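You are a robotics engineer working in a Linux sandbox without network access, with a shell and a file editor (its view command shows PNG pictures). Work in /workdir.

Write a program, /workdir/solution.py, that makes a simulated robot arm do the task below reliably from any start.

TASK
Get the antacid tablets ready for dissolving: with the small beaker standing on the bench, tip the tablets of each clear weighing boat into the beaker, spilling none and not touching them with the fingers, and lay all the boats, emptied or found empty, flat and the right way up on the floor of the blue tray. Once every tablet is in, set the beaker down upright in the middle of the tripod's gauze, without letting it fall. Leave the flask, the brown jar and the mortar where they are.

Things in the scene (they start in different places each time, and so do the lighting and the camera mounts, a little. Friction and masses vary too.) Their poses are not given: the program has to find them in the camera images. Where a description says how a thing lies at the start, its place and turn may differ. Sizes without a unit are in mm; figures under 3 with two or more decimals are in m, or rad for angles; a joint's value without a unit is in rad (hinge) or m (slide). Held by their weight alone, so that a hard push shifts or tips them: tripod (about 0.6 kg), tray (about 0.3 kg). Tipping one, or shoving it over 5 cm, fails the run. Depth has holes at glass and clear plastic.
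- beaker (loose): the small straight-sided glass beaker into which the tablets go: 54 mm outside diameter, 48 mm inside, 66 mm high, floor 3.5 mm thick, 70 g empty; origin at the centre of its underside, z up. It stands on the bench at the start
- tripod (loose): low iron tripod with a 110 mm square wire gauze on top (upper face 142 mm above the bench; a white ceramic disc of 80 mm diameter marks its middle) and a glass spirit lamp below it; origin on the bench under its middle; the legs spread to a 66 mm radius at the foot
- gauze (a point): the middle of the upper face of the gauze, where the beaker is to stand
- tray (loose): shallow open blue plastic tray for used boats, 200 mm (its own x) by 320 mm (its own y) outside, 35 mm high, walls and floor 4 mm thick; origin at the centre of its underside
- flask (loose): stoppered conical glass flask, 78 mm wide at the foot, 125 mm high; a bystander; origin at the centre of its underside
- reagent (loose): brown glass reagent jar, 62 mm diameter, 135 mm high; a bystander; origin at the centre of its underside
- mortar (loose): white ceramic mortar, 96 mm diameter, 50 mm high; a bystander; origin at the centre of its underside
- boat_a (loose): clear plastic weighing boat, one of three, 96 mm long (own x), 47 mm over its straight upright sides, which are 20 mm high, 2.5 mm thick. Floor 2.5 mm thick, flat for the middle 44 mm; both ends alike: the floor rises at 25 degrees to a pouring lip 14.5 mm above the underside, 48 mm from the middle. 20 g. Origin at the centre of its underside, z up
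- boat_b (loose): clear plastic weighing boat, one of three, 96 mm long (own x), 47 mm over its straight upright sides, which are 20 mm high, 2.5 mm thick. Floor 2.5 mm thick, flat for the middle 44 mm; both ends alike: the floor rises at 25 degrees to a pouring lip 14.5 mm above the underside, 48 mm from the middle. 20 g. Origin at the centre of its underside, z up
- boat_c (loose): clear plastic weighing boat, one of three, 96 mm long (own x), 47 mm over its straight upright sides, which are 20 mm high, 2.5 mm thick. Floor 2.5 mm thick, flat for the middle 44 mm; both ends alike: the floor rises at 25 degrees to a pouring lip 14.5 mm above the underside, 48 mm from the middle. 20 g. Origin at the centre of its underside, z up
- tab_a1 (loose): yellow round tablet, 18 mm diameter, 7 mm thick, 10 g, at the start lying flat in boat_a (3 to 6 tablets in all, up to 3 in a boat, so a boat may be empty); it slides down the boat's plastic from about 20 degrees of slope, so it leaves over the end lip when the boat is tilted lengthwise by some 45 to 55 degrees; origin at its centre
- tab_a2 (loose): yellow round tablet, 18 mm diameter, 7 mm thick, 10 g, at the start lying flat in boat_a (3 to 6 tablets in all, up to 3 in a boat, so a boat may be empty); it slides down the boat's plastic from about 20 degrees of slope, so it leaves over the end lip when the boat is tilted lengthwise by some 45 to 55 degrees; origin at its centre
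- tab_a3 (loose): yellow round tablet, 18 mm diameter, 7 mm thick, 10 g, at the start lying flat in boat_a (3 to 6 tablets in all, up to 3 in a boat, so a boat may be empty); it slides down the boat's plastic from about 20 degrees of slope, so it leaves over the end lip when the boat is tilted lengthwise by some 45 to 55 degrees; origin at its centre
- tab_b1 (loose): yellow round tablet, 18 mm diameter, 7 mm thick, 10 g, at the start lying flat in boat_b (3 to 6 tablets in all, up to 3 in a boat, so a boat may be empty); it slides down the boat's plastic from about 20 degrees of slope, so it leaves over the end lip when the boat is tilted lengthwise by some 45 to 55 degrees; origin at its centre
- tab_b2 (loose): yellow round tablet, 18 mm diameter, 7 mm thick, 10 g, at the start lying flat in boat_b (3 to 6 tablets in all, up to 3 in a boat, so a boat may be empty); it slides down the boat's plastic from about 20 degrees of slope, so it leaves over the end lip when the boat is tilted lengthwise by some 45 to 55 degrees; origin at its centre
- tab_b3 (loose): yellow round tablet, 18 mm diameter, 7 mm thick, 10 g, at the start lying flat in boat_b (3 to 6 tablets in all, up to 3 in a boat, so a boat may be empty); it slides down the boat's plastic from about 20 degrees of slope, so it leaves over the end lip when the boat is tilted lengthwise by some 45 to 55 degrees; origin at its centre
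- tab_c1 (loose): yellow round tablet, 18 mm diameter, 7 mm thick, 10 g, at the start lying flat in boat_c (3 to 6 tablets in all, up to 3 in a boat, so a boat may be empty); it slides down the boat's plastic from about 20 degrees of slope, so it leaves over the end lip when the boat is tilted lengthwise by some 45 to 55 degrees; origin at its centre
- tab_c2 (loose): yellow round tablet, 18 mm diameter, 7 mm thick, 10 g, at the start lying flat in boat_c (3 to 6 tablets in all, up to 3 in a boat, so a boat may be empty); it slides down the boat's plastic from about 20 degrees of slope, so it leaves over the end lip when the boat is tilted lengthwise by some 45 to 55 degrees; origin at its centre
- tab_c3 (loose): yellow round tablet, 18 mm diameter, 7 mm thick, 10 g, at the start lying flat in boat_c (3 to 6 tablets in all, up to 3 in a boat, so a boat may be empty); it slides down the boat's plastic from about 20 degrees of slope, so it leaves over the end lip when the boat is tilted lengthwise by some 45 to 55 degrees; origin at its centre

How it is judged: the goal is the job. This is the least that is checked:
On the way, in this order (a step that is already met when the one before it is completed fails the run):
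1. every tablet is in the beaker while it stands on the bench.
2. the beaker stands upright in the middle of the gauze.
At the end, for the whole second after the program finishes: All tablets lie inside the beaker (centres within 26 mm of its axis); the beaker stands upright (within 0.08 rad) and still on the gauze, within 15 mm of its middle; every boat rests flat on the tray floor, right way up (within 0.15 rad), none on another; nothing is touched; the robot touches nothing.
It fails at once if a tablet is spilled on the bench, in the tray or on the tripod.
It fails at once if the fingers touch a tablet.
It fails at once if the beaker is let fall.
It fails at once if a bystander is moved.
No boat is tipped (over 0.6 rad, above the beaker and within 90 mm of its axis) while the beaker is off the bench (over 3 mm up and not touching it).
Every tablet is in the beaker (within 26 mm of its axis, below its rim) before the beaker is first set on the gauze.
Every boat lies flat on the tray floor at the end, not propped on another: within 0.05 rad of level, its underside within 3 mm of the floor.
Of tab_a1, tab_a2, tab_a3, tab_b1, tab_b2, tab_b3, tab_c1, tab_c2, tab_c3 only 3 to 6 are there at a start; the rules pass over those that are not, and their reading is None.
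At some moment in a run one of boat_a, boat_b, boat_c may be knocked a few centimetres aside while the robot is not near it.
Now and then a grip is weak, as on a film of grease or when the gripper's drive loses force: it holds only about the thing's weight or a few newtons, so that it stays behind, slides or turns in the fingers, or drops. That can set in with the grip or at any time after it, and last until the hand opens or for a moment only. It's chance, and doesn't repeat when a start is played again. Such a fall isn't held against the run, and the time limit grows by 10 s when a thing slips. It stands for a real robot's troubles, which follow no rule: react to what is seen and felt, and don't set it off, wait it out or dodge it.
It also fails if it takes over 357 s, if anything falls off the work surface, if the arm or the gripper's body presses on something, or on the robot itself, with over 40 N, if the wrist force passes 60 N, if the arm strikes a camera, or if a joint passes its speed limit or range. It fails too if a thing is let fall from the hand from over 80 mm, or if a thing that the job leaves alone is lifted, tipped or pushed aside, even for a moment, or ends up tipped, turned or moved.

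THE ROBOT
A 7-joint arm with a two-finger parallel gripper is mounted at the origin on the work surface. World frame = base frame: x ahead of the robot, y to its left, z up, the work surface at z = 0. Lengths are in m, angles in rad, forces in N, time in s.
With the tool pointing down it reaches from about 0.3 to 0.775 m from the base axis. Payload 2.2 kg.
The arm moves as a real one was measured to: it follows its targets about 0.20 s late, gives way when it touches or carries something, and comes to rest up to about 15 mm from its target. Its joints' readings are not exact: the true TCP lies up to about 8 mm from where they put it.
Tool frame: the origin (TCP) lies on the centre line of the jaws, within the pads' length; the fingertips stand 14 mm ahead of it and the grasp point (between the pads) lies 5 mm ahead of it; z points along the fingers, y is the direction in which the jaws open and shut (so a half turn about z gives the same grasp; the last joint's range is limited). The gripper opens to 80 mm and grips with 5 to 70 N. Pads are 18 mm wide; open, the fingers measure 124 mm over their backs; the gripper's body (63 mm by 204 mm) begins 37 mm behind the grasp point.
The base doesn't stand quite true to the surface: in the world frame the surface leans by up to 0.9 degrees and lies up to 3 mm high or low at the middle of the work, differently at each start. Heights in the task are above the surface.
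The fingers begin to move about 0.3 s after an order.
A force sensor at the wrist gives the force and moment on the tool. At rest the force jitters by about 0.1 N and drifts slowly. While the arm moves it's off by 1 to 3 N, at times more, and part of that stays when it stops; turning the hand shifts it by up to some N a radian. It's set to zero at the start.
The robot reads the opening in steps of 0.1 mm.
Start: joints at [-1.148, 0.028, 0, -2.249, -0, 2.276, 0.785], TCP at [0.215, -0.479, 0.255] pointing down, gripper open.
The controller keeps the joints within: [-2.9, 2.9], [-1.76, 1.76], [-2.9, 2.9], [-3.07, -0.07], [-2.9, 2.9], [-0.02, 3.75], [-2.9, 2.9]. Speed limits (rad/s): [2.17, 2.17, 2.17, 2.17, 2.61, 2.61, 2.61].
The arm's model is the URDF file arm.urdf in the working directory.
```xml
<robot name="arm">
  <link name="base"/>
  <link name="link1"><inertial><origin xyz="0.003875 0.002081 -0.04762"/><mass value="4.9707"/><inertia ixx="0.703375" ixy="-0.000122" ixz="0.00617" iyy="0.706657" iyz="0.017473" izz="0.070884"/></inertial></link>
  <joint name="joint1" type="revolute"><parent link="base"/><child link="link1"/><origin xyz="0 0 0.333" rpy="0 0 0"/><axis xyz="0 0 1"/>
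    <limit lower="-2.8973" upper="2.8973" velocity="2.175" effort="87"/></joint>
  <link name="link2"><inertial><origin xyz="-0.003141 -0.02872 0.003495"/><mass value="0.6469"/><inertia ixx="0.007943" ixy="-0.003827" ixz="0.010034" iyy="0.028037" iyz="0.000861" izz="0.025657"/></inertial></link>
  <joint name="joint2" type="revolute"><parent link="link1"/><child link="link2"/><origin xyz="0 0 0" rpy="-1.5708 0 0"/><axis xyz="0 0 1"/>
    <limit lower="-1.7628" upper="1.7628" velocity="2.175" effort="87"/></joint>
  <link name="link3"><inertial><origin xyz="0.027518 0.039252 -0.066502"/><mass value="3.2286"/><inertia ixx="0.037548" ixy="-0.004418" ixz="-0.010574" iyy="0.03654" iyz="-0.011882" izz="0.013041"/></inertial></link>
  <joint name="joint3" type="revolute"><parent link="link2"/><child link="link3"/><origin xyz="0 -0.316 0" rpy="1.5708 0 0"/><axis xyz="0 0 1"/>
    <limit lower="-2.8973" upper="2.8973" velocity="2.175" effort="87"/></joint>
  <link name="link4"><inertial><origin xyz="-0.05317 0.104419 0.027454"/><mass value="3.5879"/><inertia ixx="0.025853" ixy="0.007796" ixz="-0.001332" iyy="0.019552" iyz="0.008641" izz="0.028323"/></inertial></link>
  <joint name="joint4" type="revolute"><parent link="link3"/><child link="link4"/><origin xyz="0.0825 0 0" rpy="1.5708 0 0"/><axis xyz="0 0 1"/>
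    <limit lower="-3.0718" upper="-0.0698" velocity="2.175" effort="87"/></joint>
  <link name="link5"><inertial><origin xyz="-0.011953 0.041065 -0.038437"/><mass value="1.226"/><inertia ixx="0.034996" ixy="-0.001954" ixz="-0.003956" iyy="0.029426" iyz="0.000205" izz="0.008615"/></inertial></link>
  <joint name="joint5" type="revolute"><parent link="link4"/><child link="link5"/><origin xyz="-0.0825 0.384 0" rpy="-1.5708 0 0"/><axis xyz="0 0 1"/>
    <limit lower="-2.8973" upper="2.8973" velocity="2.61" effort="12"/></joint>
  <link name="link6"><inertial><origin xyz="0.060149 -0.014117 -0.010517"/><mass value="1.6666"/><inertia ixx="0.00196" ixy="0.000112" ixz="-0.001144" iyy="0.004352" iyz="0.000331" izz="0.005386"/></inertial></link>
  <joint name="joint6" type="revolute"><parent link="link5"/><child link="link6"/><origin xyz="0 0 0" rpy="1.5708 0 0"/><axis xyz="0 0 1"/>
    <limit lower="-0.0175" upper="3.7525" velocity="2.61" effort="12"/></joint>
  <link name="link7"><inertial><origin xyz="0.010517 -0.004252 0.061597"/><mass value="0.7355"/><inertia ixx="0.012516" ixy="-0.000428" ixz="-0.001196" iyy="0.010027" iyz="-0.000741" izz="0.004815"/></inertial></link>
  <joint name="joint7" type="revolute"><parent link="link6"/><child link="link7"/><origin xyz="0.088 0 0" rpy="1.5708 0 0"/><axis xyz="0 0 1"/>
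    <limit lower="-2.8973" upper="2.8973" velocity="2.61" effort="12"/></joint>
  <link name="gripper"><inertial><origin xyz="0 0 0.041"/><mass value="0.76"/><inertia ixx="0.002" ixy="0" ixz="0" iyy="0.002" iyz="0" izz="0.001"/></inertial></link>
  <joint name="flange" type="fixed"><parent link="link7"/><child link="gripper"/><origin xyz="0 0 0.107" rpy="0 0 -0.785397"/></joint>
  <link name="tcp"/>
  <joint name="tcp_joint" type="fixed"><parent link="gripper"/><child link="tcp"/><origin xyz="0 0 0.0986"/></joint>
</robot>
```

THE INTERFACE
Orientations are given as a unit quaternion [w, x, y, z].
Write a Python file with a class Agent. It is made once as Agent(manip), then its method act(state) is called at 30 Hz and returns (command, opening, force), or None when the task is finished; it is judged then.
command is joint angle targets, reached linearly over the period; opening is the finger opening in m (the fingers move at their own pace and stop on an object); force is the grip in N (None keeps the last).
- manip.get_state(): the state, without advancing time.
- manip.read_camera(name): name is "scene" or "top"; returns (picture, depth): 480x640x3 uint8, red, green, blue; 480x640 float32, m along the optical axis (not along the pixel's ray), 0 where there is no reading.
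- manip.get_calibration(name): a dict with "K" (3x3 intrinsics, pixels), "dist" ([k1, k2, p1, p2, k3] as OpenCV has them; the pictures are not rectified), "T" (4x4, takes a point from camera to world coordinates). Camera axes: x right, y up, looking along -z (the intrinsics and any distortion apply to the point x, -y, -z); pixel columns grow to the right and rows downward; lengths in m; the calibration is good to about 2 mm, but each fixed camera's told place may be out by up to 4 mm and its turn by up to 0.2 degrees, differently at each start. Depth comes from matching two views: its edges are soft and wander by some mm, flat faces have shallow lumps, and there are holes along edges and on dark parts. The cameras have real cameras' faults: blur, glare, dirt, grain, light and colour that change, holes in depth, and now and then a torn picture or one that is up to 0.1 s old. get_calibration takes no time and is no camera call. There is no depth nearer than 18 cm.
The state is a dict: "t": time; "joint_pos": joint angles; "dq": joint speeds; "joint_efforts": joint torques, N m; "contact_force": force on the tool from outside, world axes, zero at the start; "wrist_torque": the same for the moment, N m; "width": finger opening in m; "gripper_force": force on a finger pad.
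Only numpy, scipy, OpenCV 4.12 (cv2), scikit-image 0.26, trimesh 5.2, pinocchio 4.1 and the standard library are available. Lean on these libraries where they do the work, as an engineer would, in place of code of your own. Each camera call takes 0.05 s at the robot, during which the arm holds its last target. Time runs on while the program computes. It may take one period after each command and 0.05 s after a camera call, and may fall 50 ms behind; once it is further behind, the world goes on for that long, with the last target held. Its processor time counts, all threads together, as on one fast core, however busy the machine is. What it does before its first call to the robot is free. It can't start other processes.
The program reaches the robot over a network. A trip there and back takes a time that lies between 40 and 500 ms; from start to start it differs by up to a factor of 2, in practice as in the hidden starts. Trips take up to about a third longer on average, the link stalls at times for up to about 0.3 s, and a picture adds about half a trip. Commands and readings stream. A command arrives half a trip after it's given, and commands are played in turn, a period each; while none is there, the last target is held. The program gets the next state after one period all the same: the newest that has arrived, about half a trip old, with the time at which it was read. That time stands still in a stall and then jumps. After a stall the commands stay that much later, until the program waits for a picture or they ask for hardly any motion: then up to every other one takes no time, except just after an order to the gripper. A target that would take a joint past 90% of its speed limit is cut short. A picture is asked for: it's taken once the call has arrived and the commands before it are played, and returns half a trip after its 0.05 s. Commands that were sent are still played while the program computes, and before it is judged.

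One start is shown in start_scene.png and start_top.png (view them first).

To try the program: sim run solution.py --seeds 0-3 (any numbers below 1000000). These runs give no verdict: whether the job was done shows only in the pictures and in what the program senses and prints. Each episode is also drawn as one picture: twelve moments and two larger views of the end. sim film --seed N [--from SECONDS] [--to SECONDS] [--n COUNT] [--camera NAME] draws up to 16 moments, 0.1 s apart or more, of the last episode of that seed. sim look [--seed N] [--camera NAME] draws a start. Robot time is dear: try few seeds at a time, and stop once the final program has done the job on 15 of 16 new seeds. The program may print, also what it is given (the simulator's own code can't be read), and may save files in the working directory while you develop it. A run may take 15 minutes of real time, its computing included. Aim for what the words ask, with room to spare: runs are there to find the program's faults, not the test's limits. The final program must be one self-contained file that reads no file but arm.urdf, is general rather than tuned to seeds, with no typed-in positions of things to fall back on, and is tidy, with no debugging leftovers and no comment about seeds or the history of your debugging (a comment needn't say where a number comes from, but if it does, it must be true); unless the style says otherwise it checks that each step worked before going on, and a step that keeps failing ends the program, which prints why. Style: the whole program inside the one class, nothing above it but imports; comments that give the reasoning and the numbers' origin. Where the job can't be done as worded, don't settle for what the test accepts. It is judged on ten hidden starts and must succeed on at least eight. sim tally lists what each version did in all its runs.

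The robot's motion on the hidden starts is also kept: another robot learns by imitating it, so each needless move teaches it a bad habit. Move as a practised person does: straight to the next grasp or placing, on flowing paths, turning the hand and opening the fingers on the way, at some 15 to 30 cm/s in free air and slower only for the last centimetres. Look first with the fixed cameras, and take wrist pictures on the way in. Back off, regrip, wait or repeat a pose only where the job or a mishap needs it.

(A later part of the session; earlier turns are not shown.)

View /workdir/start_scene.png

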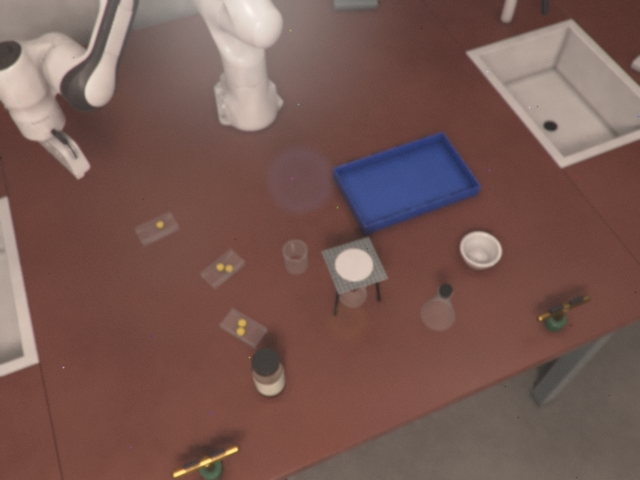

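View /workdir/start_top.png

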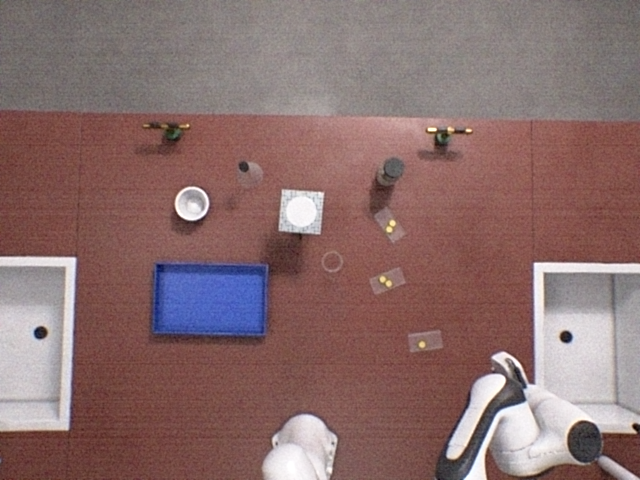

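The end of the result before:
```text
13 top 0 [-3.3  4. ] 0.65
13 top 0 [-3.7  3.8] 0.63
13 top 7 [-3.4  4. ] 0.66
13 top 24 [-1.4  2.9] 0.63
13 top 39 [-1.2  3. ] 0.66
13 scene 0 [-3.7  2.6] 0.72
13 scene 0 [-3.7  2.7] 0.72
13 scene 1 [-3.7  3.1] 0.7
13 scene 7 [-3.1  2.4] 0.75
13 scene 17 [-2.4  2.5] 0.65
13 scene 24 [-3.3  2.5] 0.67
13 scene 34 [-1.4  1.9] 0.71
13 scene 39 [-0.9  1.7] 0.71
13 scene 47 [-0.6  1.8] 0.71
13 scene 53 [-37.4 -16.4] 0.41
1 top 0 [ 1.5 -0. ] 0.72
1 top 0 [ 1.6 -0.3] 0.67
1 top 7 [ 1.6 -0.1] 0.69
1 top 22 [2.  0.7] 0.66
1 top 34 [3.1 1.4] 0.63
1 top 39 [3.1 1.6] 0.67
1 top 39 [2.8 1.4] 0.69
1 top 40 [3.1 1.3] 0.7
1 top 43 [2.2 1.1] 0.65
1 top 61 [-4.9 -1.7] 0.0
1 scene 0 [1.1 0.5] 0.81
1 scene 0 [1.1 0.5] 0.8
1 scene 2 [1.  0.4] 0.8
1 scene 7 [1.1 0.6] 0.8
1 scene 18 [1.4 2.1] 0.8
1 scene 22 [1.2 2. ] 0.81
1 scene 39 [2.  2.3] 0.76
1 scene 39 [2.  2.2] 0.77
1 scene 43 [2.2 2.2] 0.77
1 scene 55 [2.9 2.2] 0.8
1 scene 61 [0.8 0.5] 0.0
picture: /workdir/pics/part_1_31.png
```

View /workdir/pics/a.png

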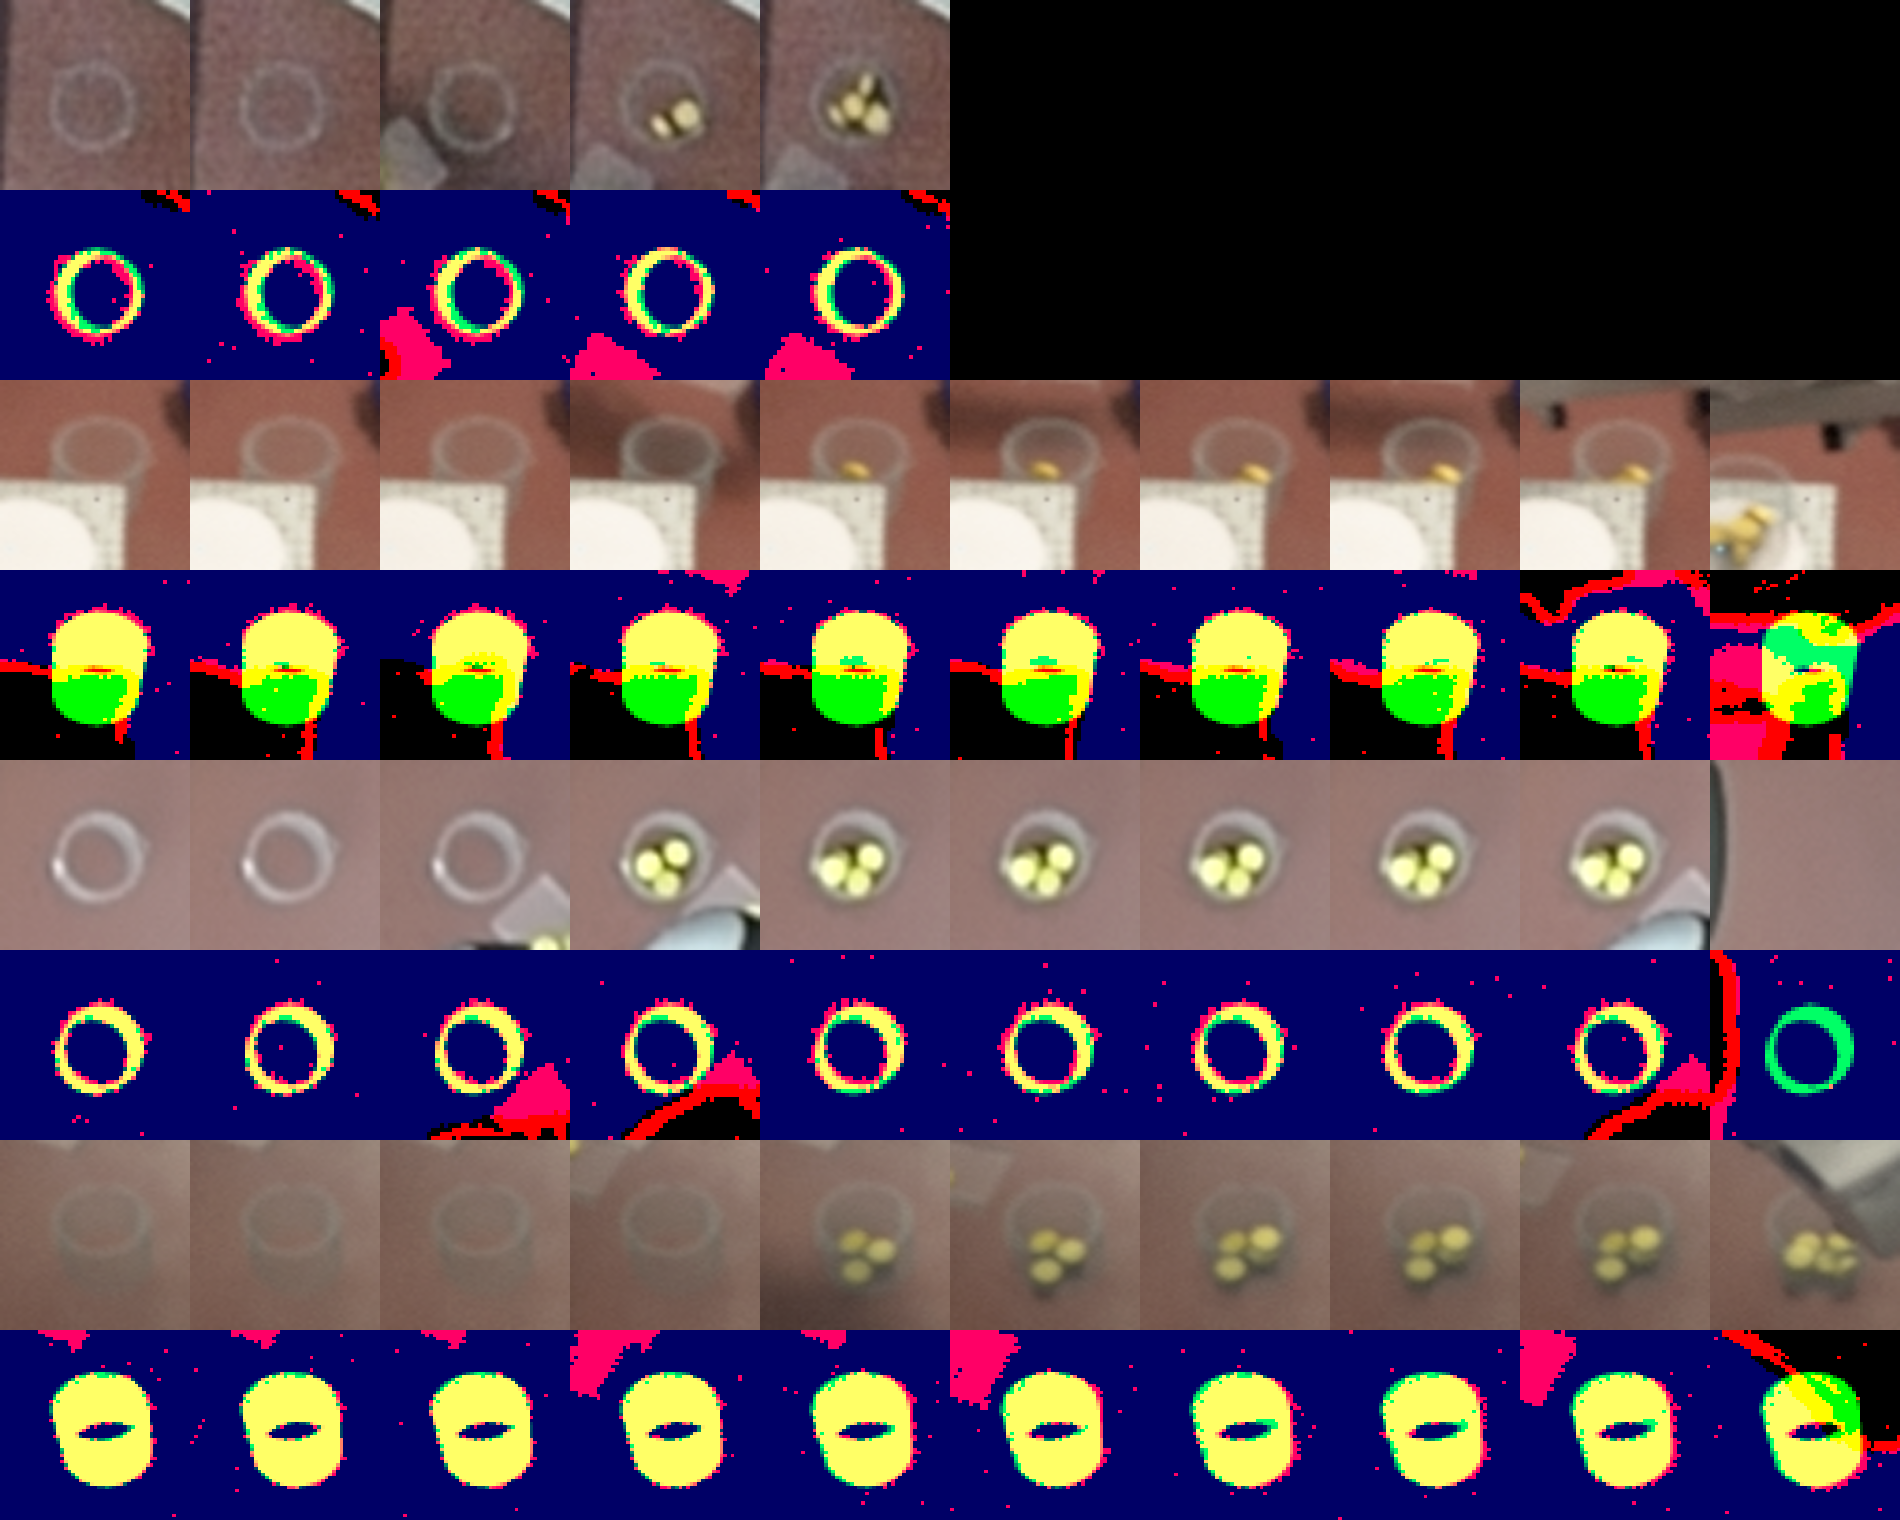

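View /workdir/pics/part_1_31.png

```bash
cd /workdir; sed -n 480,1050p solution.py
```

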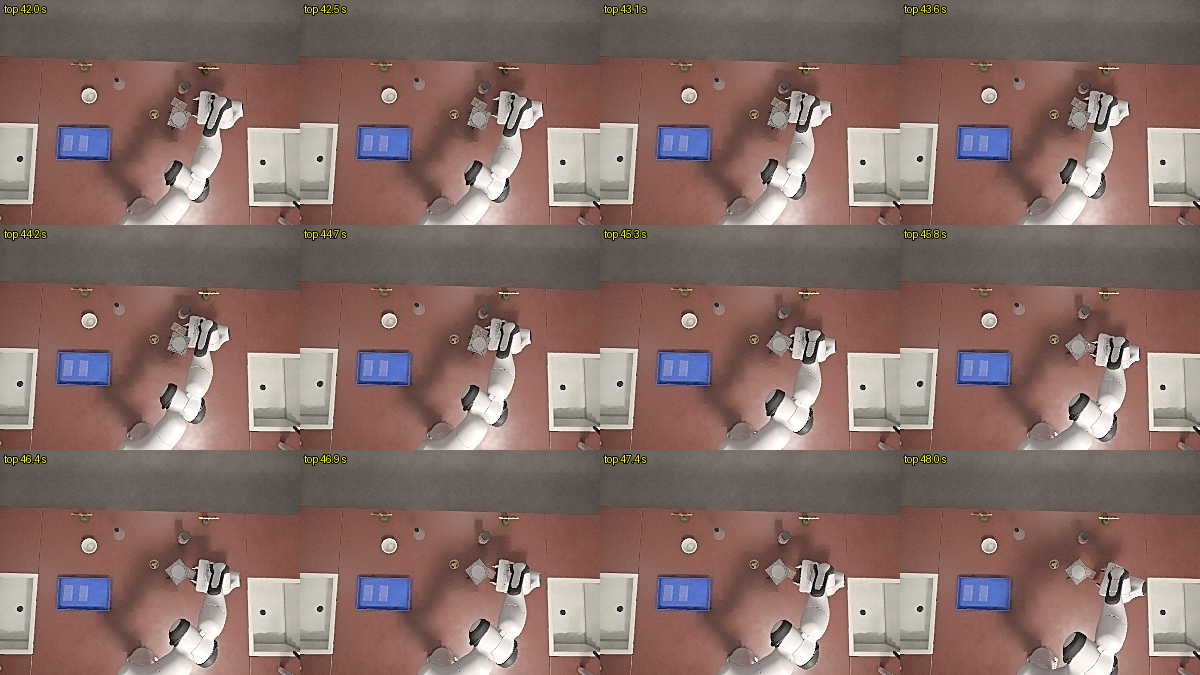

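```text
        T = self.flat(self.grid[0, 0] + [*corners.mean(0), 0], np.arctan2(side[1], side[0]))
        return self.fit_opaque(views, masks, self.box([0, 0, 0.0175], [0.1, 0.16, 0.0175])[None], T, 0.07)

    def find_gauze(self, views):
        """The one 110 mm square at the gauze's height. Depth loses a strip along its edge, so
        the fit counts the holes next to it as half its own."""
        level = self.slab(views, self.GAUZE_Z - 0.017, self.GAUZE_Z + 0.017)
        score, yaw = self.match_rectangle(level, 0.11, 0.11, np.arange(6) * np.pi / 12, 0.02)
        place, cell = self.peak(score)
        masks = []
        for v in views:
            face = np.abs(v.xyz[..., 2] - self.GAUZE_Z) < 0.03
            face = binary_fill_holes(face)
            masks.append(face + 0.5 * (self.grow(face, 2) & ~face & v.hole))
        T = self.flat(place + [0, 0, self.GAUZE_Z], yaw[cell])
        return self.fit_opaque(views, masks, self.box([0, 0, -0.001], [0.055, 0.055, 0.001])[None], T, 0.2)

    def find_bystanders(self, views):
        """Places of the jar and the flask (by lid and stopper) and of the mortar (by its rim)."""
        r = np.hypot(*self.kernel_axes(0.066))
        x, y, _ = np.moveaxis(self.carry_points(np.linalg.inv(self.gauze), self.grid), -1, 0)
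        free = np.maximum(np.abs(x), np.abs(y)) > 0.062
        found = []
        for low, high, inner, outer, radius, height in (
                (0.120, 0.150, 0.0, 0.022, 0.031, 0.135),
                (0.110, 0.140, 0.0, 0.010, 0.039, 0.125),
                (0.030, 0.065, 0.034, 0.048, 0.048, 0.050)):
            score = self.contrast(self.slab(views, low, high) * free, (r >= inner) & (r < outer),
                                  (r > outer + 0.008) & (r < outer + 0.016))
            place, cell = self.peak(score.astype(np.float32))
            if score[cell] > 0.15:
                free &= ~self.near(place, radius + 0.01)
                found.append((place, radius, height))
        return found

    def in_tray(self, place, beyond=0.0):
        return (np.abs(self.carry_points(np.linalg.inv(self.tray), place)[:2]) - beyond < [0.1, 0.16]).all()

    def shift_cameras(self, gap):
        """The scene camera sees things gap away from where the top one does. Their mounts are
        equally uncertain, so each takes half the blame."""
        self.cams["top"].T[:2, 3] += gap / 2
        self.cams["scene"].T[:2, 3] -= gap / 2

    def coarse_gap(self, views):
        top, scene = (self.clear_map([v], 0.012) for v in views)
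        top, scene = (cv2.GaussianBlur(np.maximum(m, 0), (0, 0), 1) for m in (top, scene))
        n = 7  # cells: the mounts' errors add up to 20 mm at worst
        match = cv2.matchTemplate(scene, top[n:-n, n:-n], cv2.TM_CCORR)
        return (np.array(np.unravel_index(match.argmax(), match.shape)) - n) * self.CELL

    # ------------------------------------------------------------------ kinematics and clearance

    def kinematics(self, q):
        """Frame of the grasp point on the bench, and its Jacobian in the bench's axes."""
        J = pin.computeFrameJacobian(self.model, self.data, q, self.tcp, pin.LOCAL_WORLD_ALIGNED)
        T = self.base @ self.data.oMf[self.tcp].homogeneous
        T[:3, 3] += 0.005 * T[:3, 2] + self.offset
        return T, (self.base[:3, :3] @ J.reshape(2, 3, 7)).reshape(6, 7)

    def where(self):
        return self.kinematics(np.asarray(self.state["joint_pos"], float))[0]

    def solve(self, xs, q, margin=0.02):
        """Joint angles along closely spaced hand poses, or None if the arm can't follow them.

        Joint 3 is made the dear one and is drawn back to zero, which keeps the elbow up; it helps
        only where the wrist is nearly straight. The spare freedom moves only as far as the hand
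        does, so the arm is still when the hand is.
        """
        ease = np.array([1, 1, 0.25, 1, 1, 1, 1])
        posture = np.array([0, 0, 1.0, 0, 0.1, 0, 0])
        # A joint that starts within the margin may stay there.
        low, high = self.model.lowerPositionLimit, self.model.upperPositionLimit
        low, high = np.clip(q - 0.02, low + 0.02, low + margin), np.clip(q + 0.02, high - margin, high - 0.02)
        qs = []
        for goal in self.hand(xs):
            for attempt in range(7):
                T, J = self.kinematics(q)
                error = np.concatenate([goal[:3, 3] - T[:3, 3], 0.3 * pin.log3(goal[:3, :3] @ T[:3, :3].T)])
                size = np.linalg.norm(error)
                if size < 5e-5 and attempt:
                    break
                J[3:] *= 0.3
                inverse = np.linalg.solve(J * ease @ J.T + 1e-6 * np.eye(6), J * ease).T
                slope = posture * q
                q = q + inverse @ error - min(0.5, 10 * size) * (slope - inverse @ (J @ slope))
            if size > 0.001 or (q < low).any() or (q > high).any():
                return None
            qs.append(q)
        return np.array(qs)

    def between(self, xs, spacing=0.03):
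        """Poses along straight lines through xs, close enough for checking."""
        out = [np.array(xs[:1])]
        for a, b in zip(xs[:-1], xs[1:]):
            length = np.linalg.norm((b - a) * [1, 1, 1, 0.15, 0.15])
            out.append(np.linspace(a, b, int(length / spacing) + 2)[1:])
        return np.vstack(out)

    def arm_spheres(self, q):
        pin.forwardKinematics(self.model, self.data, q)
        centres = [self.data.oMi[joint].act(np.array(centre, float)) for joint, centre, _ in self.ARM]
        return self.carry_points(self.base, np.array(centres)), np.array([r for _, _, r in self.ARM])

    def arm_clearance(self, qs):
        gaps = []
        for q in qs:
            centres, radii = self.arm_spheres(q)
            gaps.append((np.minimum(self.tall.query(centres)[0], centres[:, 2]) - radii).min())
        return min(gaps)

    def obstacles(self, without=None, beaker=True):
        """Rows of (x, y, z, extra margin). Bystanders must not even be brushed; boats and the tray
        are low, so only a height error of a few mm could bring the hand's body onto them."""
        groups = self.fixtures + [(self.carry_points(b.T, self.boat_rim), -0.005)
                                  for b in self.boats if b is not without]
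        if beaker:
            groups = groups + [(self.cone(self.beaker[:3, 3], 0.028, 0.028, self.RIM_Z), 0.0)]
        return np.vstack([np.c_[points, np.full(len(points), margin)]
                          for points, margin in groups]).astype(np.float32)

    def map_fixtures(self):
        """The tripod counts as a solid cone, so it doesn't matter which way its legs point."""
        gauze = np.vstack([self.rectangle(h, h, 0) for h in (0.055, 0.035, 0.015)])
        walls = np.vstack([self.rectangle(0.098, 0.158, z) for z in (0.015, 0.035)])
        self.fixtures = [(self.cone(self.gauze[:3, 3] * [1, 1, 0], 0.068, 0.05, 0.14), 0.0),
                         (self.carry_points(self.gauze, gauze), 0.0)]
        self.fixtures += [(self.cone(place, r, r, h), 0.006) for place, r, h in self.bystanders]
        self.tall = cKDTree(np.vstack([points for points, _ in self.fixtures]))
        self.fixtures.append((self.carry_points(self.tray, walls), -0.008))

    @staticmethod
    def box_distance(p, centre, half):
        d = [np.abs(p[:, k] - centre[k]) - half[k] for k in range(3)]
        inside = np.minimum(np.maximum(np.maximum(d[0], d[1]), d[2]), 0)
        return np.sqrt(sum(np.maximum(e, 0) ** 2 for e in d)) + inside

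    def hand_distance(self, xs, points, opening, held=None):
        """Distance from each point to the hand (and to what it holds), for each pose."""
        T = self.hand(xs).astype(np.float32)
        p = T[:, :3, :3].transpose(0, 2, 1) @ (points.T - T[:, :3, 3:])
        wrist = np.maximum(np.hypot(p[:, 0], p[:, 1]) - 0.046, np.abs(p[:, 2] + 0.18) - 0.08)
        distances = [wrist] + [self.box_distance(p, *box) for box in self.hand_boxes(opening)]
        if held is not None:
            to_thing = np.linalg.inv(held.T).astype(np.float32)
            distances.append(self.box_distance(to_thing[:3, :3] @ p + to_thing[:3, 3:],
                                               (0, 0, held.half[2]), held.half))
        return np.min(distances, 0)

    def clearance(self, xs, obstacles, opening, held=None):
        """For each pose, the least room to any obstacle (up to 40 mm; more is all the same)."""
        xs = np.atleast_2d(xs)
        low, high = xs[:, :2].min(0) - 0.2, xs[:, :2].max(0) + 0.2
        near = obstacles[((obstacles[:, :2] > low) & (obstacles[:, :2] < high)).all(1)]
        return np.min(self.hand_distance(xs, near[:, :3], opening, held) - near[:, 3], 1, initial=0.04)

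    def sight(self, points, x, q):
        """For each camera, the share of the points that neither the arm nor a tall thing hides."""
        centres, radii = self.arm_spheres(q)
        shares = {}
        for name, cam in self.cams.items():
            rays = cam.T[:3, 3] - points
            rays /= np.linalg.norm(rays, axis=1, keepdims=True)
            p = (points + np.arange(0.02, 0.6, 0.02)[:, None, None] * rays).reshape(-1, 3)
            gap = np.min([self.hand_distance([x], p.astype(np.float32), self.OPEN)[0],
                          (np.linalg.norm(p[:, None] - centres, axis=2) - radii).min(1),
                          self.tall.query(p, distance_upper_bound=0.02)[0]], 0)
            shares[name] = (gap.reshape(-1, len(points)).min(0) > 0.01).mean()
        return shares

    # ------------------------------------------------------------------ planning

    def way_out(self, x, obstacles, opening, held=None):
        """A pose 70 mm from x by which to leave or arrive: along the fingers, or straight up with
        a load, unless sliding out at a slant keeps clearer (as from under the gauze's edge)."""
        back = self.heading(x[3]) * (1 if x[4] > 0 else -1)
        side = self.heading(x[3] + np.pi / 2)
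        slants = [(abs(x[4]), back), (0, back), (0.8, back), (1.15, back)]
        if held is not None:
            slants = slants[1:] + [(0.8, side), (0.8, -side)]
        best = None
        for slant, direction in slants:
            end = self.moved(x, 0.07 * (np.sin(slant) * direction + [0, 0, np.cos(slant)]))
            xs = self.between([x, end, self.moved(end, [0, 0, 0.1])], 0.02)[1:]
            room = np.minimum(self.clearance(xs, obstacles, opening, held), self.ROOM)
            score = room.min() + room.mean()
            if best is None or score > best[0] + 0.001:
                best = score, end
            if room.min() >= self.ROOM:
                break
        return best[1]

    def route(self, start, goal, obstacles, opening, held=None, room=0.02):
        """Poses from start to goal over the lowest arch that keeps clear; a low carry also leaves
        a slipping load the least way to fall."""
        at_ends = np.minimum(self.clearance([start, goal], obstacles, opening, held) - 0.003, room)
        best = None
        for height, share in itertools.product((0, 0.11, 0.14, 0.17, 0.2, 0.23, 0.27), (0.25, 0.0)):
            if 0 < height < min(start[2], goal[2]) or height == share == 0:
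                continue
            vias = [start + u * (goal - start) for u in (share, 0.5, 1 - share)]
            for via in vias:
                via[2] = max(via[2], height)
                # Bow outwards rather than cut in so near the base that the elbow folds up.
                via[:2] *= max(1, min(0.42, np.hypot(*start[:2]), np.hypot(*goal[:2])) / np.hypot(*via[:2]))
            xs = self.between([start, *vias, goal], 0.02)
            wanted = np.min([np.full(len(xs), room)] + [
                there + 0.15 * np.linalg.norm(xs[:, :3] - end[:3], axis=1)
                for there, end in zip(at_ends, (start, goal))], 0)
            spare = (self.clearance(xs, obstacles, opening, held) - wanted).min()
            if best is None or spare > best[0]:
                best = spare, vias + [goal]
            if spare >= 0:
                break
        return best[1]

    def reach(self, xs, q):
        """Joint angles through poses xs (from xs[0], where they are q), if the arm keeps clear."""
        qs = self.solve(self.between(xs, 0.04), q, margin=0.12)
        return qs if qs is not None and self.arm_clearance(qs[::-3]) > 0.008 else None

    def reach_from_above(self, a, b, q):
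        """As reach, high over everything: a quick test before a route is worked out."""
        return self.reach([a, np.r_[a[:2], max(a[2], 0.2), a[3:]], np.r_[b[:2], max(b[2], 0.2), b[3:]], b], q)

    @staticmethod
    def effort(qs):
        """Cost of a joint path: its length, and an awkward end (forearm rolled, elbow out, or wrist
        near straight, where small turns of the hand need big swings of the joints)."""
        q = qs[-1]
        return (0.3 * np.abs(np.diff(qs, axis=0)).max(1).sum() + 0.4 * q[4] ** 2 + 0.8 * q[2] ** 2
                + 2 * max(0, q[5] - 2.9))

    def hand_yaws(self, yaw, place):
        """The turns of the hand equal to yaw that the last joint's range allows at a place."""
        azimuth = np.arctan2(place[1], place[0])
        yaw = azimuth + 0.785 + self.wrap(yaw - azimuth - 0.785)
        return [yaw] if abs(yaw - azimuth - 0.785) < 2.65 else []

    def hold(self, x, T, sign, boat=None):
        """What the hand at x has on a thing at T. sign tells which way the hand's yaw points:
        towards the boat's pouring lip (+1) or away from it."""
        half = (0.048, 0.0235, 0.01) if boat else (0.027, 0.027, 0.033)
        return SimpleNamespace(T=np.linalg.inv(self.hand(x)) @ T, sign=sign, level=x[4], boat=boat,
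                               half=half, width=2 * half[1], grasp=x, committed=False)

    def hand_for(self, held, point, place, yaw, tilt=0.0):
        """The hand pose that puts a point of the held thing at a place, the thing tilted lip down."""
        x = np.r_[0, 0, 0, yaw, held.level + held.sign * tilt]
        x[:3] = place - self.carry_points(self.hand(x) @ held.T, np.array(point, float))
        return x

    def boat_grasps(self, T, backs, leans, skews=(0,)):
        """Grasps across a boat, some way back from its middle, the hand leaning away from the lip
        that is to pour. The lean shows the lip to the cameras and halves the tilt at the end."""
        grasps = []
        for end, sign, back, lean, skew in itertools.product((0, np.pi), (1, -1), backs, leans, skews):
            boat = T @ self.flat([0, 0, 0], end)
            place = self.carry_points(boat, np.array([-back, 0, self.BOAT_GRIP_Z]))
            for yaw in self.hand_yaws(self.yaw_of(boat) + np.radians(skew) + (sign < 0) * np.pi, place):
                grasps.append(SimpleNamespace(x=np.r_[place, yaw, -sign * np.radians(lean)], T=boat,
                                              sign=sign, back=back, lean=lean, skew=skew))
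        return [g for g in grasps if not self.is_barred(g.x)]

    def is_barred(self, x):
        return any((np.abs(x - barred) < [0.015, 0.015, 0.015, 0.1, 0.05]).all() for barred in self.barred)
< truncated lines 268-308 >
...for tilt in np.linspace(0, self.POUR_TILT, 14):
            early = max(0, 1 - tilt / np.radians(25))
            short = self.LIP_SHORT + self.LIP_Z * np.sin(tilt) + 0.024 * early
            edge = self.beaker[:3, 3] - short * ahead + [0, 0, self.RIM_Z + self.OVER_RIM + 0.014 * early]
            xs.append(self.hand_for(held, [self.BOAT_END, 0, 0], edge, yaw, tilt))
        return np.array(xs)

    def weigh_pour(self, held, yaw):
        """The cost of pouring with the hand at a yaw, or None if the hand or the arm doesn't fit."""
        xs = self.pour_poses(held, yaw)
        room = self.clearance(xs[[0, 5, 9, -1]], self.obstacles(held.boat, beaker=False), held.width, held).min()
        there = self.reach_from_above(self.home, xs[0], self.home_q) if room > 0.004 else None
        tilting = None if there is None else self.reach(xs[[0, 7, -1]], there[-1])
        if tilting is None:
            return None
        front = self.carry_points(self.hand(xs[0]) @ held.T, self.boat_rim[self.boat_rim[:, 0] > 0.02])
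        shares = self.sight(front, xs[0], there[-1])
        cost = (120 * max(0, 0.02 - room) + 6 * max(0, 0.8 - shares["scene"]) + 2 * max(0, 0.6 - shares["top"])
                + self.effort(there[-2:]) + 0.5 * self.effort(tilting))
        return SimpleNamespace(cost=cost, yaw=yaw, x=xs[0], q=there[-1], room=room, shares=shares)

    def choose_pour(self, grasp, boat):
        """The best way to pour from a grasp. Facing the scene camera shows the lip best."""
        held = self.hold(grasp.x, grasp.T, grasp.sign, boat)
        place = self.beaker[:3, 3]
        to_camera = self.cams["scene"].T[:3, 3] - place
        options = []
        for turn in np.radians(np.arange(-140, 141, 20)):
            lip = np.arctan2(to_camera[1], to_camera[0]) + turn
            for yaw in self.hand_yaws(lip + (held.sign < 0) * np.pi, place):
                options.append((0.35 * turn ** 2 + 0.3 * abs(yaw - grasp.x[3]), yaw))
        best = None
        for cost, yaw in sorted(options):
            if best is not None and cost > best.cost - 0.2:
                break
            key = grasp.back, grasp.lean, grasp.sign, yaw
            if key not in self.pours:
                self.pours[key] = self.weigh_pour(held, yaw)
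            pour = self.pours[key]
            if pour is not None and (best is None or cost + pour.cost < best.cost):
                best = SimpleNamespace(**{**vars(pour), "cost": cost + pour.cost})
        return best

    def choose_spot(self, held, x, q, spots):
        """The cheapest of the (cost, place, boat's yaw) spots at which the hand can set down and open."""
        obstacles = self.obstacles(held.boat, beaker=held.boat is not None)
        options = []
        for cost, place, facing in spots:
            for yaw in self.hand_yaws(facing + (held.sign < 0) * np.pi, place):
                options.append((cost + 0.4 * abs(yaw - x[3]), place, yaw))
        best = None
        for cost, place, yaw in sorted(options, key=lambda option: option[0]):
            if best is not None and cost > best.cost - 0.6:
                break
            down = self.hand_for(held, [0, 0, 0], place, yaw)
            room = self.clearance(down, obstacles, held.width + 0.016, held)[0]
            cost += 250 * max(0, self.ROOM - room)
            if room < 0.005 or (best is not None and cost > best.cost):
                continue
            qs = self.reach_from_above(x, down, q)
            if qs is not None and (best is None or cost + self.effort(qs) < best.cost):
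                best = SimpleNamespace(cost=cost + self.effort(qs), place=place, yaw=yaw)
        return best

    def tray_spots(self, boat):
        """Three lanes across the tray, filled from the end furthest from the tripod so that no
        boat is carried over another; other spots serve when the tripod or a strayed boat is in the way."""
        to_tray = np.linalg.inv(self.tray)
        far = -np.sign((to_tray @ self.gauze)[1, 3])
        taken = [(to_tray @ b.T)[1, 3] * far for b in self.boats if b is not boat and self.in_tray(b.T[:3, 3])]
        lanes = (0.098, 0.004, -0.09)
        lane = next((y for y in lanes if all(abs(y - t) > 0.06 for t in taken)), lanes[-1])
        spots = []
        for turn, x, y in itertools.product(np.radians(np.arange(-180, 180, 30)), np.arange(-2, 3) * 0.024,
                                            lane + np.arange(-14, 15) * 0.016):
            c, s = abs(np.cos(turn)), abs(np.sin(turn))
            if abs(x) + 0.048 * c + 0.0235 * s < 0.074 and abs(y) + 0.048 * s + 0.0235 * c < 0.134:
                place = self.carry_points(self.tray, np.array([x, y * far, self.TRAY_FLOOR]))
                spots.append((20 * abs(y - lane) + 8 * abs(x) + 1.2 * s, place, self.yaw_of(self.tray) + turn))
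        return spots

    def spots_nearby(self, held, x):
        """Spots on the bench around the hand, the nearer the cheaper; for an empty boat, the tray too."""
        T = self.hand(x) @ held.T
        spots = []
        for dx, dy in itertools.product(np.arange(-7, 8) * 0.03, repeat=2):
            place = np.array([T[0, 3] + dx, T[1, 3] + dy, 0])
            bare = not self.in_tray(place, 0.06) and np.linalg.norm((place - self.gauze[:3, 3])[:2]) > 0.1
            if bare and (np.abs(place - self.MIDDLE)[:2] < [0.25, 0.52]).all():
                spots.append((20 * np.hypot(dx, dy), place, x[3] + (held.sign < 0) * np.pi))
        if held.boat is not None and not held.boat.loaded:
            spots += self.tray_spots(held.boat)
        return spots

    def flight(self, goal):
        """Legs for the empty hand from where it is to a pose."""
        obstacles = self.obstacles()
        legs = self.departure(obstacles)
        return legs + self.fast(self.route(legs[-1][0], goal, obstacles, self.OPEN))

    def can_fly(self, xs):
        return self.reach([self.x] + [x for x, _ in self.flight(xs[0])] + xs[1:], self.q) is not None

    def choose_grasp(self, boat, x, q):
        """The best grasp from which the boat can be poured, or None if it is hemmed in."""
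        grasps = [g for g in self.plain_grasps(boat, boat.T) if g.room > 0.008]
        for g in grasps:
            # Turning counts twice: to the boat, then on to face outwards at the beaker or tray.
            g.cost += 0.2 * abs(g.x[3] - x[3]) + 0.2 * abs(g.x[3] - (g.sign < 0) * np.pi) + 0.2 * (g.sign < 0)
        best = None
        for g in sorted(grasps, key=lambda g: g.cost):
            if best is not None and g.cost > best.cost - 0.5 - 0.6 * boat.loaded:
                break
            qs = self.reach_from_above(x, g.x, q)
            if qs is None:
                continue
            g.q = qs[-1]
            g.cost += self.effort(qs)
            if boat.loaded:
                g.pour = self.choose_pour(g, boat)
                if g.pour is None:
                    continue
                g.cost += g.pour.cost
            if best is None or g.cost < best.cost:
                g.hover = self.hover_for(g.x, g.q, boat, self.obstacles(boat))
                if g.hover and self.can_fly([g.hover.x, g.hover.entry, g.x]):
                    best = g
        return best

    def choose_pull(self, boat, x, q):
        """For a boat hemmed in by tall things, which the 204 mm body can't straddle: a grip on its
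        very end, leaning far back and askew if need be, and a slide to where a plain grasp fits."""
        obstacles = self.obstacles(boat)
        grasps = self.boat_grasps(boat.T, (0.012, 0.024, 0.032, 0.039), (0, 15, 30, 42, 50), (0, -12, 12, -22, 22))
        for g, room in zip(grasps, self.clearance([g.x for g in grasps], obstacles, 0.08)):
            g.room = room
            g.cost = 300 * max(0, self.ROOM - room) + 0.06 * abs(g.skew) + 0.2 * abs(g.x[3] - x[3])
            g.cost += 1200 * g.back ** 2 + 0.0004 * g.lean ** 2
        bystanders = obstacles[obstacles[:, 3] > 0]
        for g in sorted(grasps, key=lambda g: g.cost):
            # A light skewed grip mostly jams on the boat as it lies, but may swing it into line.
            swung = self.flat(g.x[:3], np.radians(g.skew)) @ self.pose(-g.x[:3]) @ g.T
            held = self.hold(g.x, swung, g.sign, boat)
            if g.room < -0.012 or self.clearance(g.x, bystanders, 0.08, held)[0] < 0.006:
                continue
            qs = self.reach_from_above(x, g.x, q)
            g.hover = None if qs is None else self.hover_for(g.x, qs[-1], boat, obstacles)
            if g.hover is None or not self.can_fly([g.hover.x, g.hover.entry, g.x]):
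                continue
            for length, turn in itertools.product((0.05, 0.075, 0.1, 0.13), (0, 0.5, -0.5, 1.0, -1.0, 1.6, -1.6)):
                slide = -length * self.heading(self.yaw_of(swung) + turn)
                g.end = self.moved(g.x, slide)
                xs = self.between([g.x, g.end], 0.012)
                rooms = (self.clearance(xs, obstacles, 0.08), self.clearance(xs, bystanders, 0.08, held),
                         self.clearance(xs, obstacles, 0.06, self.hold(g.x, g.T, g.sign, boat)))
                if any(room.min() < min(room[0], self.ROOM) - 0.003 for room in rooms):
                    continue
                g.after = self.pose(slide) @ g.T
                if any(p.room > self.ROOM + 0.005 and p.back < 0.02 for p in self.plain_grasps(boat, g.after)):
                    out = self.way_out(g.end, obstacles, self.OPEN)
                    if self.can_fly([g.hover.x, g.hover.entry, g.x, g.end, out]):
                        return g
        return None

    def choose_beaker_grasp(self, x, q):
        """Across the beaker from above, leaning away from the tripod if that is close, with the
        hand broadside to the scene camera so that the beaker shows beneath it."""
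        obstacles = self.obstacles(beaker=False)
        place = self.beaker[:3, 3] + [0, 0, self.BEAKER_GRIP_Z]
        xs = np.array([np.r_[place, yaw, np.radians(lean)] for lean in (0, -12, 12, -24, 24, -34, 34)
                       for turn in np.radians(np.arange(-180, 180, 15)) for yaw in self.hand_yaws(turn, place)])
        rooms = self.clearance(xs, obstacles, 0.08)
        costs = (200 * np.maximum(0, 0.02 - rooms) + np.abs(xs[:, 4]) + 0.2 * np.abs(xs[:, 3] - x[3])
                 + 0.5 * np.abs(np.sin(xs[:, 3] + 0.3)) + 0.1 * np.abs(xs[:, 3] - 0.785) + 0.8 * np.maximum(0, xs[:, 4] * np.cos(xs[:, 3])))
        for k in np.argsort(costs):
            qs = self.reach_from_above(x, xs[k], q) if rooms[k] > 0 and not self.is_barred(xs[k]) else None
            if qs is None:
                continue
            held = self.hold(xs[k], self.beaker, 1)
            for yaw in (xs[k, 3], np.round(xs[k, 3] / np.pi) * np.pi):
                over = self.hand_for(held, [0, 0, -0.035], self.gauze[:3, 3], yaw)
                if self.reach_from_above(xs[k], over, qs[-1]) is not None:
                    return SimpleNamespace(x=xs[k], yaw=yaw, room=rooms[k])
        raise RuntimeError("no grasp takes the beaker to the gauze")

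    # ------------------------------------------------------------------ moving

    def drive(self, q, v, a):
        """Aim ahead of q by as much as the arm's springs must stretch to move it as planned."""
        J = self.kinematics(q)[1]
        spring = J.T * self.TCP_SPRING @ J + np.diag(self.JOINT_SPRING)
        torque = (pin.rnea(self.model, self.data, q, v, a) - pin.computeGeneralizedGravity(self.model, self.data, q)
                  + self.ROTOR * a + J.T @ (self.TCP_DAMPER * (J @ v)) + self.JOINT_DAMPER * v
                  + self.FRICTION * np.tanh(v / 0.006) + self.STEADY)
        self.q = q
        self.command = np.clip(q + np.linalg.solve(spring, torque),
                               self.model.lowerPositionLimit + 0.015, self.model.upperPositionLimit - 0.015)

    def trajectory(self, legs):
        """Hand poses and joint angles, one per period, along (pose, speed) legs.

        Averaging over half a second rounds the corners and limits acceleration to about 1 m/s^2,
        at which tablets don't slide. Time is stretched where a joint would pass half its limit.
        """
        xs = np.array([self.x] + [x for x, _ in legs])
        steps = np.diff(xs, axis=0)
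        lengths = np.maximum(np.linalg.norm(steps[:, :3], axis=1), np.linalg.norm(steps[:, 3:], axis=1) / self.TURN)
        times = np.r_[0, np.cumsum(lengths / [speed for _, speed in legs] + 1e-4)]
        ticks = np.arange(-8, times[-1] / self.DT + 9) * self.DT
        window = np.hanning(17)
        xs = convolve1d(np.transpose([np.interp(ticks, times, column) for column in xs.T]),
                        window / window.sum(), axis=0, mode="nearest")
        qs = self.solve(xs, self.q)
        if qs is None or self.arm_clearance(qs[::-8]) < -0.012:
            raise self.Blocked("the arm can't follow the path")
        haste = (np.abs(np.diff(qs, axis=0)) / (0.5 * self.model.velocityLimit * self.DT)).max(1)
        stretch = gaussian_filter1d(maximum_filter1d(np.maximum(haste, 1), 9), 3)
        clock = np.r_[0, np.cumsum(stretch)]
        return CubicSpline(clock, np.c_[xs, qs])(np.linspace(0, clock[-1], int(round(clock[-1])) + 1))

    def play(self, path):
        v = np.gradient(path[:, 5:], self.DT, axis=0)
        v[-1] = 0
        a = np.gradient(v, self.DT, axis=0)
        a[-1] = 0
        for k in range(1, len(path)):
            self.x = path[k, :5]
            self.drive(path[k, 5:], v[k], a[k])
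            yield k

    def move(self, legs, until=None, grip=None):
        """Follow the legs, braking along them if until() comes true or something goes wrong.

        Given a grip force, the fingers are told to close 0.3 s before the end, as they are that
        slow to start. 22 N is well above the sensor's error and well below the 40 N allowed.
        """
        path = self.trajectory(legs)
        calm = np.array(self.state["contact_force"])
        for k in self.play(path):
            if grip and k >= len(path) - 9:
                self.opening, self.force = 0.0, grip
            yield
            trouble = self.grip_trouble()
            if np.linalg.norm(self.state["contact_force"] - calm) > 22:
                trouble = self.Blocked("the hand ran into something")
            if trouble or (until and until()):
                slowing = k + np.r_[0, np.cumsum(np.linspace(1, 0, 7 if trouble else 3))]
                braking = CubicSpline(np.arange(len(path)), path)(np.minimum(slowing, len(path) - 1))
                for _ in self.play(braking):
                    yield
                if trouble:
                    raise trouble
                return True
        return False

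    def wait(self, seconds, until):
        for _ in range(int(seconds / self.DT)):
            if until():
                return True
            yield
        return False

    def measured(self):
        """The hand pose that the joints report."""
```

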